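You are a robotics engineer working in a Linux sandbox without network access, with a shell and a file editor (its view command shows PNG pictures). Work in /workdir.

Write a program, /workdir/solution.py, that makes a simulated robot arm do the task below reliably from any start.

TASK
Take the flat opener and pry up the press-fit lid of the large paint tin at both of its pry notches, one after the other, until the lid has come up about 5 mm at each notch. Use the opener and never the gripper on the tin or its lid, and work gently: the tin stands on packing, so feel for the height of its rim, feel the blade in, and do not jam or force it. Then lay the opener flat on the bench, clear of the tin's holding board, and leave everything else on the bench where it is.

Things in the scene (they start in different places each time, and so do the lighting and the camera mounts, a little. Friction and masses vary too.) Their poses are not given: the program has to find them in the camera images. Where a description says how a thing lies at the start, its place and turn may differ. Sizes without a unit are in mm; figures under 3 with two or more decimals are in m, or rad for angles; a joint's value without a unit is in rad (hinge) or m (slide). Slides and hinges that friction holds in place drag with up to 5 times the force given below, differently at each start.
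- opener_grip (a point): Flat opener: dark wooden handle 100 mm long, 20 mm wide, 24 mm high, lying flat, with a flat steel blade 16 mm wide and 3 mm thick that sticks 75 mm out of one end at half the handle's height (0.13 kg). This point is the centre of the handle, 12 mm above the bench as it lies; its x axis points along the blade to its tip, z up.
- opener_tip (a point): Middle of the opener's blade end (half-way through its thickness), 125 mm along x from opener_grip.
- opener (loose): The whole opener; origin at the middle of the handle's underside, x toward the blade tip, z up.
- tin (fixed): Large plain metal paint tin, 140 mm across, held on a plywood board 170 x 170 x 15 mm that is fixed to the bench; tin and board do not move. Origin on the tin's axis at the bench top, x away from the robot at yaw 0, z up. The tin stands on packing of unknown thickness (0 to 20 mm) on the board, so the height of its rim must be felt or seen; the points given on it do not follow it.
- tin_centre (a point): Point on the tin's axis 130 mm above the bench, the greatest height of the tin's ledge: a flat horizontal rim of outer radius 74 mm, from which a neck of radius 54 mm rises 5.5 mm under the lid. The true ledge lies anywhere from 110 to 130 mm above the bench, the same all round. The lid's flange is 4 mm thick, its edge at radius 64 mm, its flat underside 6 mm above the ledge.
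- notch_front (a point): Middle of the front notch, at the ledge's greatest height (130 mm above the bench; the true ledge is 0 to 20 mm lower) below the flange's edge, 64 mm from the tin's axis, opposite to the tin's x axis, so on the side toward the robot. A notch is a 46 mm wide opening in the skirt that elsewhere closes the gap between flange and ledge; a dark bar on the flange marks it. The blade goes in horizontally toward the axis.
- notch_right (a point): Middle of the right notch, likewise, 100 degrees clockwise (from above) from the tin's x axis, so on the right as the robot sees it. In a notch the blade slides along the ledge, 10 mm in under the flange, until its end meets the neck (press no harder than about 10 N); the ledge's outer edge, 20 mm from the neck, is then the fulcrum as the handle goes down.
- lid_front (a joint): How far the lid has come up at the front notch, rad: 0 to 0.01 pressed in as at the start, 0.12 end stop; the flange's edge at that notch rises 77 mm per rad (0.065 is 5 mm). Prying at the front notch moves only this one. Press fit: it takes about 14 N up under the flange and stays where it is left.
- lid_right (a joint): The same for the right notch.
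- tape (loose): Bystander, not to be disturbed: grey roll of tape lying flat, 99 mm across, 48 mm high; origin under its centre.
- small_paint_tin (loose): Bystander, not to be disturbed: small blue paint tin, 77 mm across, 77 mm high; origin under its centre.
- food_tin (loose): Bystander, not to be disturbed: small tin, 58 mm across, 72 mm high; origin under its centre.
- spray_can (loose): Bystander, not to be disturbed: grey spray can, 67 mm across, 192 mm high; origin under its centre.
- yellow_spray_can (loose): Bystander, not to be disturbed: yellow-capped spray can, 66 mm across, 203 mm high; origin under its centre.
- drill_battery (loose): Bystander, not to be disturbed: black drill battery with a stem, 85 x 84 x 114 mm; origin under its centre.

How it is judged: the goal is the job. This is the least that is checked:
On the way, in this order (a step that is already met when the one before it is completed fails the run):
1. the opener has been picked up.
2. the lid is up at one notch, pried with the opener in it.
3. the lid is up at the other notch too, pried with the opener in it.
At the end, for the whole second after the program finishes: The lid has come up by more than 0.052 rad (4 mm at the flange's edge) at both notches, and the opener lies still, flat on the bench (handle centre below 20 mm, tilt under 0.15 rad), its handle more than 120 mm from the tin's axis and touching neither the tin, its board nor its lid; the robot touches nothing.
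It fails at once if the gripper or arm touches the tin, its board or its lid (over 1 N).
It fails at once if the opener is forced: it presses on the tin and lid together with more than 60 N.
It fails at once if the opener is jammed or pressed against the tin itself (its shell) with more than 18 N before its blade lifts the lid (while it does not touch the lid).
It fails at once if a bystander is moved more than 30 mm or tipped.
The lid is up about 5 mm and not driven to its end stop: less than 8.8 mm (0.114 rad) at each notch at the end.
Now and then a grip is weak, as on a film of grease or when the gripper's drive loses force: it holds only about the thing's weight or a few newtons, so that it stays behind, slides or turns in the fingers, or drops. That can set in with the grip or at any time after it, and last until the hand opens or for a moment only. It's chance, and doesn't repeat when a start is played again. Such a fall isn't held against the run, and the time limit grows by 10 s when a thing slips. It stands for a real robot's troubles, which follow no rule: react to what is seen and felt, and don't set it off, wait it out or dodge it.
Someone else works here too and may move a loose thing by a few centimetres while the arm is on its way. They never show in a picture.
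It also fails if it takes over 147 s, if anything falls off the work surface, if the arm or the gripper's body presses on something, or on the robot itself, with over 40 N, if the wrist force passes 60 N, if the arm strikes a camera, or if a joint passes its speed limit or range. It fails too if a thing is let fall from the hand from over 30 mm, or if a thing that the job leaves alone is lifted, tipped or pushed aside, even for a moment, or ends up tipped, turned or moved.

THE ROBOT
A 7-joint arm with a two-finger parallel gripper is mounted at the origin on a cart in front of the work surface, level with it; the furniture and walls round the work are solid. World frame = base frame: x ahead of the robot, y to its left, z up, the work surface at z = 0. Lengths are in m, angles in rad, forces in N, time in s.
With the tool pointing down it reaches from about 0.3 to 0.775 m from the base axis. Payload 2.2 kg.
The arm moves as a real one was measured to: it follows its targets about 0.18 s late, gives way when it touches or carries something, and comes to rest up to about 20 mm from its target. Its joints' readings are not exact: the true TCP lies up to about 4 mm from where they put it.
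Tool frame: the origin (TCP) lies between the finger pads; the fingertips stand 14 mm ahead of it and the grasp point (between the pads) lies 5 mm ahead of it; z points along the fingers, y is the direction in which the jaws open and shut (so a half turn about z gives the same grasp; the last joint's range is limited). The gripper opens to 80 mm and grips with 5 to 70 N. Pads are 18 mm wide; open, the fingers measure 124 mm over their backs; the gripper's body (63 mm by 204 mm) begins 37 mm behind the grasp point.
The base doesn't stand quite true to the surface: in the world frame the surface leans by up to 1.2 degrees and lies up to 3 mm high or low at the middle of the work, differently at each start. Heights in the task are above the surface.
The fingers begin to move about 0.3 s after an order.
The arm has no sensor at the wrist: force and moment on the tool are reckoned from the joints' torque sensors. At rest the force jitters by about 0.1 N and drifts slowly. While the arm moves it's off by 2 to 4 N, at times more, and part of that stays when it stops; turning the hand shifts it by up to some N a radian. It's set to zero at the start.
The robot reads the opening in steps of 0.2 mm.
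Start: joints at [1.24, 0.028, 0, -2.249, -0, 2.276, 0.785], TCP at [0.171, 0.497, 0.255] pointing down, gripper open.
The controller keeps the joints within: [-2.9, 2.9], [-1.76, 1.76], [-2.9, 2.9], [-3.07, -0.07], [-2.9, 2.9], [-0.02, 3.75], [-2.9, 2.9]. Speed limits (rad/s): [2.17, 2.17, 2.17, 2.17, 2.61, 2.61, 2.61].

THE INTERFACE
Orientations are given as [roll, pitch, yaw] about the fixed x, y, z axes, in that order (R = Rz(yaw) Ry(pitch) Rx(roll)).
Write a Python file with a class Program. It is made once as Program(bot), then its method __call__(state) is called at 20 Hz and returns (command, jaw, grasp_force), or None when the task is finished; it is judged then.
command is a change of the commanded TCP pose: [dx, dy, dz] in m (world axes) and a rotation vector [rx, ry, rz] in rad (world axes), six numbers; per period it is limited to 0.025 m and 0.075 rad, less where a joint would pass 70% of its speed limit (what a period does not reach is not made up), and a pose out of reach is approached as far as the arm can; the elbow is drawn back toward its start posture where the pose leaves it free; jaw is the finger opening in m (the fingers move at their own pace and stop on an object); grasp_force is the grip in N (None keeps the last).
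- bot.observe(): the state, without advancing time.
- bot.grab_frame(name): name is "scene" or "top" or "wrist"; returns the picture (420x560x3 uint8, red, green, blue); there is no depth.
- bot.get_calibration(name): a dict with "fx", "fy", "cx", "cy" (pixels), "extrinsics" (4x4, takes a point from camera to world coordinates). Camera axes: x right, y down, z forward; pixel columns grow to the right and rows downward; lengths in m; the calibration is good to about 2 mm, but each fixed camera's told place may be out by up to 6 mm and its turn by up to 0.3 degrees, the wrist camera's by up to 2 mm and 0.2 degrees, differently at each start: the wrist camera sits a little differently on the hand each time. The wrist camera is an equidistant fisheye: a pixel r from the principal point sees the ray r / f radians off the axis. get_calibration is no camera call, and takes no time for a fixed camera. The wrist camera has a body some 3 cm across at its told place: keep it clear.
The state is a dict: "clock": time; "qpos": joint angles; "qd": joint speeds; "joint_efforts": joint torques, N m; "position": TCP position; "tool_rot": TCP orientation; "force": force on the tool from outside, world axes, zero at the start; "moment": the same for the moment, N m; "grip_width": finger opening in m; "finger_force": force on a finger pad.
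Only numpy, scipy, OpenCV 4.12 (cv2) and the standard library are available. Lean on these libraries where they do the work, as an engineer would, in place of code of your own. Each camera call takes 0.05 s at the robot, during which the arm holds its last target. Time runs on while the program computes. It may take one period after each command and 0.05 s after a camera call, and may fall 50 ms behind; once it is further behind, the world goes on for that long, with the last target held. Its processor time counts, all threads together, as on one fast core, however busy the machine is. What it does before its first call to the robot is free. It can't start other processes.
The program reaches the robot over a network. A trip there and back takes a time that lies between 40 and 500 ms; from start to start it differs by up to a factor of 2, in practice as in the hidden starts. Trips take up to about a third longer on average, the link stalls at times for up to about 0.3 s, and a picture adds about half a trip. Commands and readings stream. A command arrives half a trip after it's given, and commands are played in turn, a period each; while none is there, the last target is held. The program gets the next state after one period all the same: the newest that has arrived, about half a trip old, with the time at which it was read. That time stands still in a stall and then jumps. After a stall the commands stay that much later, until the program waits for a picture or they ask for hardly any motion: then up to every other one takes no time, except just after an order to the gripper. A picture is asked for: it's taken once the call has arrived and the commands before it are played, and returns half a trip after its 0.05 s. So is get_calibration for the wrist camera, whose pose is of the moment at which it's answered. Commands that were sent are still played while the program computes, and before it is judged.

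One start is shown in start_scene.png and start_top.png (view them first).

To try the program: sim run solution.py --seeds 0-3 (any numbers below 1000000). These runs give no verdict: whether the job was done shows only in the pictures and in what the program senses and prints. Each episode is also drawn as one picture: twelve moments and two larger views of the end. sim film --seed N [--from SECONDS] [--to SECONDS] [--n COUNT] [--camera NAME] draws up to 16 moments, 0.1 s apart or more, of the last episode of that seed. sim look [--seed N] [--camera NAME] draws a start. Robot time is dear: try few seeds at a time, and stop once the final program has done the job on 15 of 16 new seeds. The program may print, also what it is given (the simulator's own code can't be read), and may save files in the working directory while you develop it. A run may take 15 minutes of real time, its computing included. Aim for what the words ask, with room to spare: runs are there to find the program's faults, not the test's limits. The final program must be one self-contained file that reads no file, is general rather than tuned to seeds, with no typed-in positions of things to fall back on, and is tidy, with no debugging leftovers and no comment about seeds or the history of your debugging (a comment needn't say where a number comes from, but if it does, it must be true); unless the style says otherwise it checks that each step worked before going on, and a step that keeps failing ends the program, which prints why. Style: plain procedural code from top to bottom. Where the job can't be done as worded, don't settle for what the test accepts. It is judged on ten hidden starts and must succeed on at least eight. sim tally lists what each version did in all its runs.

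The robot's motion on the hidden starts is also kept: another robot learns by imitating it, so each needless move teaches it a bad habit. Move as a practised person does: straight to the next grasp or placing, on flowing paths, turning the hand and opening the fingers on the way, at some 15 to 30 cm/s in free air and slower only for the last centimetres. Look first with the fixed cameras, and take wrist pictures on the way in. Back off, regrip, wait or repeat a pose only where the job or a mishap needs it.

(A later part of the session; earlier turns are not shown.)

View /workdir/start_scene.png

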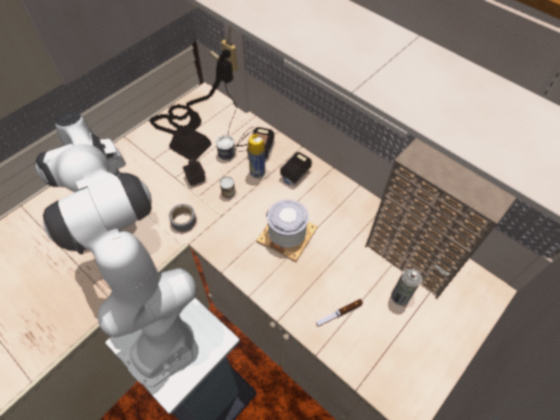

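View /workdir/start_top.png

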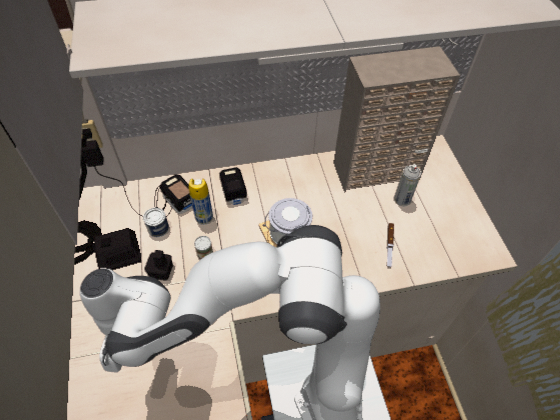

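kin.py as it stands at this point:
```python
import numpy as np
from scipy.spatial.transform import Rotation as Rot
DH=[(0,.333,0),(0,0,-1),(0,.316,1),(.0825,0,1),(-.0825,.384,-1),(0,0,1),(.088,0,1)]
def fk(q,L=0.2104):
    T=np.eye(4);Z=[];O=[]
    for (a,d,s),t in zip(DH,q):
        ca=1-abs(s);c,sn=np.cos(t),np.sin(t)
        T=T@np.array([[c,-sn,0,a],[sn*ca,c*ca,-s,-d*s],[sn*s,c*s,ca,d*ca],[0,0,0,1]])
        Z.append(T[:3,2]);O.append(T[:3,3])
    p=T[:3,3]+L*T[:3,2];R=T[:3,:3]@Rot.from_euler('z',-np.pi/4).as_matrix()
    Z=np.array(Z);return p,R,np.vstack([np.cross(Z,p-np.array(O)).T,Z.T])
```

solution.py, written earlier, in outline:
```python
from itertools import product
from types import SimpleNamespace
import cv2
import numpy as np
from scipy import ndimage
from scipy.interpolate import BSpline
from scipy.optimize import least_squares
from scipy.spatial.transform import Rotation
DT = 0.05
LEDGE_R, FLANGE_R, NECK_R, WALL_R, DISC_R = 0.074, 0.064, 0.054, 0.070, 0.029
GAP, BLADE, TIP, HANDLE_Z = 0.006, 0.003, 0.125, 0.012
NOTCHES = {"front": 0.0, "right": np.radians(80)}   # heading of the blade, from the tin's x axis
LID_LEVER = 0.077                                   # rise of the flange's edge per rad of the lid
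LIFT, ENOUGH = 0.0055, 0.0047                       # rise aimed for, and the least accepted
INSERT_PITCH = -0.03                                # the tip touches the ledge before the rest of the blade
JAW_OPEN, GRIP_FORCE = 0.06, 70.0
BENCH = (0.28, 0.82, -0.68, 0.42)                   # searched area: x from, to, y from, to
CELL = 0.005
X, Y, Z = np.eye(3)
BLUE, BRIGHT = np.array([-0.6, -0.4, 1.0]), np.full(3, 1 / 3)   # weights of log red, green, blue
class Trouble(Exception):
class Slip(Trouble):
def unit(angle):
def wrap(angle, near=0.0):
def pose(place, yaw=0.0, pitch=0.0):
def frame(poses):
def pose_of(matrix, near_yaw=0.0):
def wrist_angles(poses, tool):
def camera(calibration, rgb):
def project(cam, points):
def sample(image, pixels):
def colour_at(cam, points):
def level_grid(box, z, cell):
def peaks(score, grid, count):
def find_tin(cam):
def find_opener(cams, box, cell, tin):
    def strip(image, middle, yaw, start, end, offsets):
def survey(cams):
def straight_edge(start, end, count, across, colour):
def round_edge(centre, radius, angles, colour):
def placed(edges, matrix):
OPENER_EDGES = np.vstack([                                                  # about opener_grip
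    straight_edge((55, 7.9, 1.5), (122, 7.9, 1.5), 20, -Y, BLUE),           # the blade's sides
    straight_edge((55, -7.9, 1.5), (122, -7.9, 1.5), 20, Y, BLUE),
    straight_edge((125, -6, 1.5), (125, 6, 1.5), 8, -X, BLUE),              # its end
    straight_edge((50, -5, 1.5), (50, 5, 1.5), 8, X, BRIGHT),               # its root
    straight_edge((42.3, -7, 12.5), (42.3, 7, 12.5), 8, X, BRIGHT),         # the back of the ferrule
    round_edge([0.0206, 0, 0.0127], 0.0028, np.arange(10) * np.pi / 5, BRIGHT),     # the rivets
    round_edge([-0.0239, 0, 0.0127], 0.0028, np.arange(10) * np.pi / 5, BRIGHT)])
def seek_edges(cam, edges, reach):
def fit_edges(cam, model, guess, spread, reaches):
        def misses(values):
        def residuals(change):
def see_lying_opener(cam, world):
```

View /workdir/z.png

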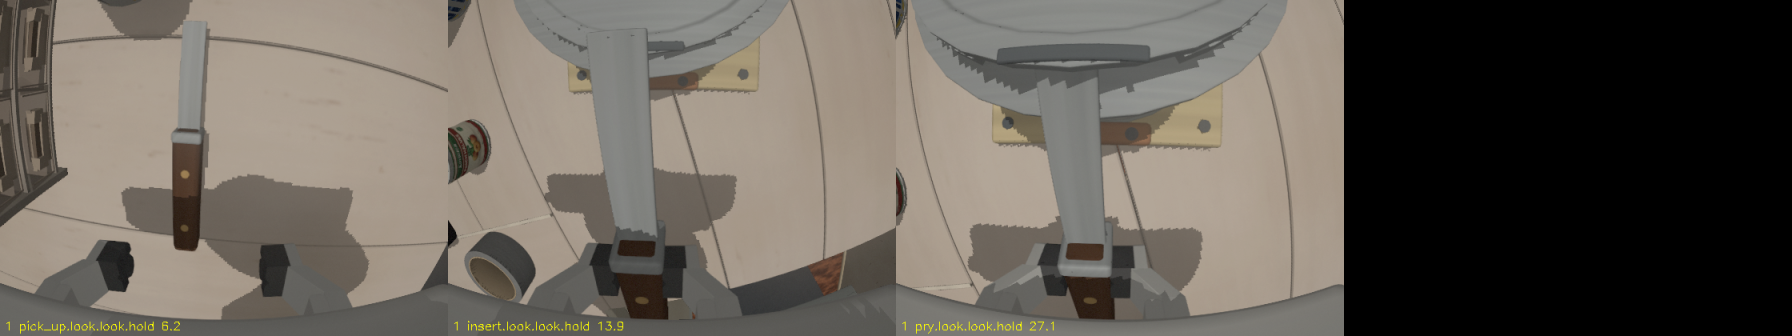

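```bash
cd /workdir; cat > ident.py <<'E'
import pickle,sys,glob
from solution import *
from kin import fk
np.set_printoptions(precision=2,suppress=True,linewidth=220)
F=np.diag([1,-1,-1,1.])
def load(f):
    d=pickle.load(open(f,'rb'));L=d[0];S=[]
    for l in L:
        if 'ref' in l: S.append(frame(l['ref']))
        elif 'sent' in l: S.append(l['sent'])
        else: S.append(frame(l['target']+l['trim'])@np.linalg.inv(np.linalg.inv(hand_frame(l))@frame(l['meas'])))
    return L,S
Kq=np.array([40,30,50,25,35,25,10.]);Dq=np.array([4,6,5,5,3,2,1.]);Dx=np.array([37,37,37,2,2,2.])
def rows(f,lag,kx=400):
    L,S=load(f);out=[]
    for i,l in enumerate(L):
        if i<lag+20 or i>len(L)-3 or any(t in l['tag'] for t in('feel','pry','withdraw','right','lay')) : continue
        t=np.array([x['clock'] for x in L[i-lag-4:i+1]])
        if np.diff(t).max()>.3: continue
        _,_,J=fk(l['qpos'],.2056);H=hand_frame(l);s=S[i-lag]
        e=np.r_[s[:3,3]-H[:3,3]+[0,0,.003],Rotation.from_matrix(s[:3,:3]@H[:3,:3].T).as_rotvec()]
        v=l['qd'];Kx=np.array([kx]*3+[15]*3)
        tau=J.T@(Kx*e)+Kq*(np.linalg.pinv(J)@e)-Dq*v-J.T@(Dx*(J@v))
        out.append(np.r_[tau,v,np.abs(J@v)[:3].max(),l['joint_efforts'],l['qpos']])
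    return np.array(out)
for f in sorted(glob.glob('d/e_*'))+sys.argv[1:]:
  for lag in (6,8):
    R=rows(f,lag);R=R[R[:,14]<.03];print(f,lag,len(R))
    for j in range(7):
        v=R[:,7+j];p=R[v>.012,j];n=R[v<-.012,j]
        q=lambda a:np.percentile(a,[20,50,80]) if len(a)>3 else None
        print('  j',j+1,q(p),q(n),len(p),len(n))
# efforts against model, slow data
for f in sorted(glob.glob('d/e_*')):
  L,S=load(f);A=[];B=[]
  for kx in (300,400,500,750):
    res=[]
    E=[];T=[]
    for i,l in enumerate(L):
        if l['tag'][1] not in '+-' or L[i-15]['tag'][1] not in '+-': continue
        _,_,J=fk(l['qpos'],.2056);H=hand_frame(l);s=S[i-7]
        e=np.r_[s[:3,3]-H[:3,3],Rotation.from_matrix(s[:3,:3]@H[:3,:3].T).as_rotvec()];v=l['qd']
        T.append(J.T@(np.array([kx]*3+[15]*3)*e)+Kq*(np.linalg.pinv(J)@e)-Dq*v-J.T@(Dx*(J@v)));E.append(l['joint_efforts'])
    T=np.array(T);E=np.array(E);print(kx,np.array([np.polyfit(T[:,j],E[:,j],1)[0] for j in range(7)]),(T-E).std(0))
E
python3 ident.py d/s1.pkl
```

```text
d/e_0.623.pkl 6 337
  j 1 [-0.35 -0.25 -0.05] [-0.72 -0.69 -0.6 ] 128 44
  j 2 [-1.57 -0.98 -0.54] [-3.27 -3.08 -3.03] 26 20
  j 3 [-1.02 -0.71 -0.64] [-0.56  0.21  0.26] 45 146
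  j 4 [2.76 3.11 3.49] [0.04 0.64 0.88] 30 49
  j 5 None [-4.71  0.39  0.56] 0 88
  j 6 [0.53 1.21 2.5 ] None 72 0
  j 7 [0.23 0.25 1.44] [-0.64 -0.63 -0.58] 88 30
d/e_0.623.pkl 8 329
  j 1 [-0.35 -0.25 -0.09] [-0.71 -0.68 -0.6 ] 126 42
  j 2 [-1.57 -0.98 -0.75] [-3.22 -3.07 -3.03] 26 19
  j 3 [-1.3  -0.71 -0.65] [-0.4   0.21  0.26] 42 144
  j 4 [2.76 3.11 3.49] [0.23 0.76 0.89] 30 49
  j 5 None [-2.69  0.25  0.55] 0 82
  j 6 [0.51 1.03 1.45] None 70 0
  j 7 [0.24 0.25 0.95] [-0.62 -0.61 -0.58] 85 30
d/e_0.659.pkl 6 335
  j 1 [-0.44 -0.41 -0.36] [-1.51 -0.45 -0.35] 69 62
  j 2 [-1.31 -0.49 -0.19] [-3.11 -2.9  -2.84] 39 22
  j 3 [-0.66 -0.58  1.6 ] [-0.72 -0.23 -0.19] 71 82
  j 4 [2.59 2.77 2.97] [-0.15  0.17  0.64] 13 60
  j 5 [1.28 1.89 4.31] [0.45 0.48 0.5 ] 29 42
  j 6 [0.44 3.49 5.37] None 76 0
  j 7 [0.21 0.22 0.22] [-0.97 -0.6  -0.55] 35 50
d/e_0.659.pkl 8 327
  j 1 [-0.44 -0.41 -0.35] [-1.87 -0.45 -0.34] 68 58
  j 2 [-1.31 -0.53 -0.43] [-3.11 -2.9  -2.84] 39 22
  j 3 [-0.67 -0.59  1.48] [-0.56 -0.23 -0.19] 67 81
  j 4 [2.59 2.77 2.97] [0.05 0.33 0.69] 13 60
  j 5 [1.14 1.66 3.95] [0.46 0.48 0.5 ] 29 37
  j 6 [0.41 3.25 4.1 ] None 74 0
  j 7 [0.21 0.22 0.22] [-0.87 -0.58 -0.55] 31 50
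d/s1.pkl 6 79
  j 1 [-0.75 -0.56 -0.43] [-1.09 -0.96 -0.79] 8 70
  j 2 [-2.8  -1.04  4.16] None 11 0
  j 3 [-0.29 -0.2   0.09] [0.53 0.69 0.99] 71 8
  j 4 [2.84 3.31 3.8 ] None 16 0
  j 5 [0.87 0.89 2.23] [-0.01  0.07  0.18] 5 60
  j 6 [0.66 0.75 0.81] [-4.22 -2.85 -2.37] 30 8
  j 7 None [-1.07 -0.99 -0.62] 0 7
d/s1.pkl 8 75
  j 1 [-0.46 -0.41 -0.41] [-1.01 -0.92 -0.8 ] 6 68
  j 2 [-2.73 -1.22  0.45] None 10 0
  j 3 [-0.25 -0.2  -0.1 ] [0.57 0.72 0.89] 69 6
  j 4 [2.93 3.24 3.61] None 14 0
  j 5 [0.87 0.88 1.61] [0.04 0.09 0.19] 5 60
  j 6 [0.65 0.72 0.76] [-2.07 -1.81 -1.41] 30 5
  j 7 None [-0.79 -0.74 -0.54] 0 5
300 [0.92 1.48 1.57 0.75 0.75 0.56 0.8 ] [0.66 0.58 0.53 0.68 0.11 0.22 0.09]
400 [0.73 1.19 1.25 0.61 0.73 0.45 0.8 ] [0.66 0.56 0.49 0.73 0.11 0.26 0.09]
500 [0.6  0.97 1.02 0.52 0.72 0.33 0.8 ] [0.68 0.59 0.47 0.83 0.12 0.32 0.09]
750 [0.41 0.66 0.7  0.37 0.68 0.12 0.8 ] [0.77 0.8  0.5  1.18 0.13 0.47 0.09]
300 [0.81 1.34 1.3  1.01 0.82 0.97 0.92] [0.4  0.48 0.41 0.61 0.07 0.22 0.05]
400 [0.62 1.1  1.   0.81 0.81 0.87 0.92] [0.43 0.44 0.39 0.64 0.07 0.24 0.05]
500 [0.5  0.92 0.81 0.68 0.79 0.7  0.92] [0.47 0.47 0.39 0.72 0.08 0.29 0.05]
750 [0.33 0.63 0.55 0.48 0.75 0.34 0.92] [0.66 0.74 0.52 1.09 0.09 0.45 0.05]
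```

```bash
cd /workdir; cat > t12.py <<'E'
import pickle
from solution import *
np.set_printoptions(precision=2,suppress=True,linewidth=220)
log,pics,info=pickle.load(open('d/e_0.623.pkl','rb'));pc=pics[5]
cam=camera(dict(pc['cal'],fisheye=True),pc['im'])
ang=np.linspace(0,2*np.pi,200)
c,m=fit_edges(cam,lambda v:round_edge(v,LEDGE_R-.0003,ang,BLUE),[.62,.04,.12],[.01]*3,(45,16,7,5));print(c*1e3,m.sum())
def bar(v):
    r0,r1,h,z,a=v
    return placed(np.vstack([straight_edge((-r0,-h*.85,z),(-r0,h*.85,z),16,X,BRIGHT),straight_edge((-r1,-h*.85,z),(-r1,h*.85,z),16,-X,BRIGHT),
      straight_edge((-r0-1,h,z),(-r1+1,h,z),5,Y,BRIGHT),straight_edge((-r0-1,-h,z),(-r1+1,-h,z),5,-Y,BRIGHT)]),frame(pose(c,a)))
for z in (10.5,11.5,12.5):
  for a in (-.31,-.31+1.396):
    v,m=fit_edges(cam,bar,[59,63,16,z,a],[3,3,3,.001,.05],(9,6,4));print(v,v[4],m.sum())
an=np.linspace(0,2*np.pi,100)
v,m=fit_edges(cam,lambda v:round_edge(c+[0,0,v[0]/1e3],v[1]/1e3,an,BRIGHT),[11,29],[3,3],(12,6,4));print('disc',v,m.sum())
L,P=pickle.load(open('d/s1.pkl','rb'));p=P[2]
cv2.imwrite('z.png',cv2.convertScaleAbs(cv2.resize(p['im'][:200,60:420],None,fx=4,fy=4,interpolation=cv2.INTER_CUBIC),alpha=1.6)[...,::-1])
print((p['cal']['extrinsics'][:3,3]-p['tin'][:3])*1e3)
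E
python3 t12.py
```

View /workdir/z.png

```text
[622.28  38.25 119.52] 114
[58.2  62.46 17.29 10.5  -0.33] -0.33184238266975824 42
[58.38 62.51 15.69 10.5   1.11] 1.1077037360551307 39
[57.94 62.16 17.16 11.5  -0.33] -0.32602748803204806 42
[58.33 62.45 15.55 11.5   1.11] 1.105654238558137 39
[57.67 61.86 17.01 12.5  -0.32] -0.3199571710221361 42
[58.27 62.38 15.43 12.5   1.1 ] 1.103513207867084 39
disc [ 9.47 29.41] 41
[-76.97  16.02  72.  ]
```

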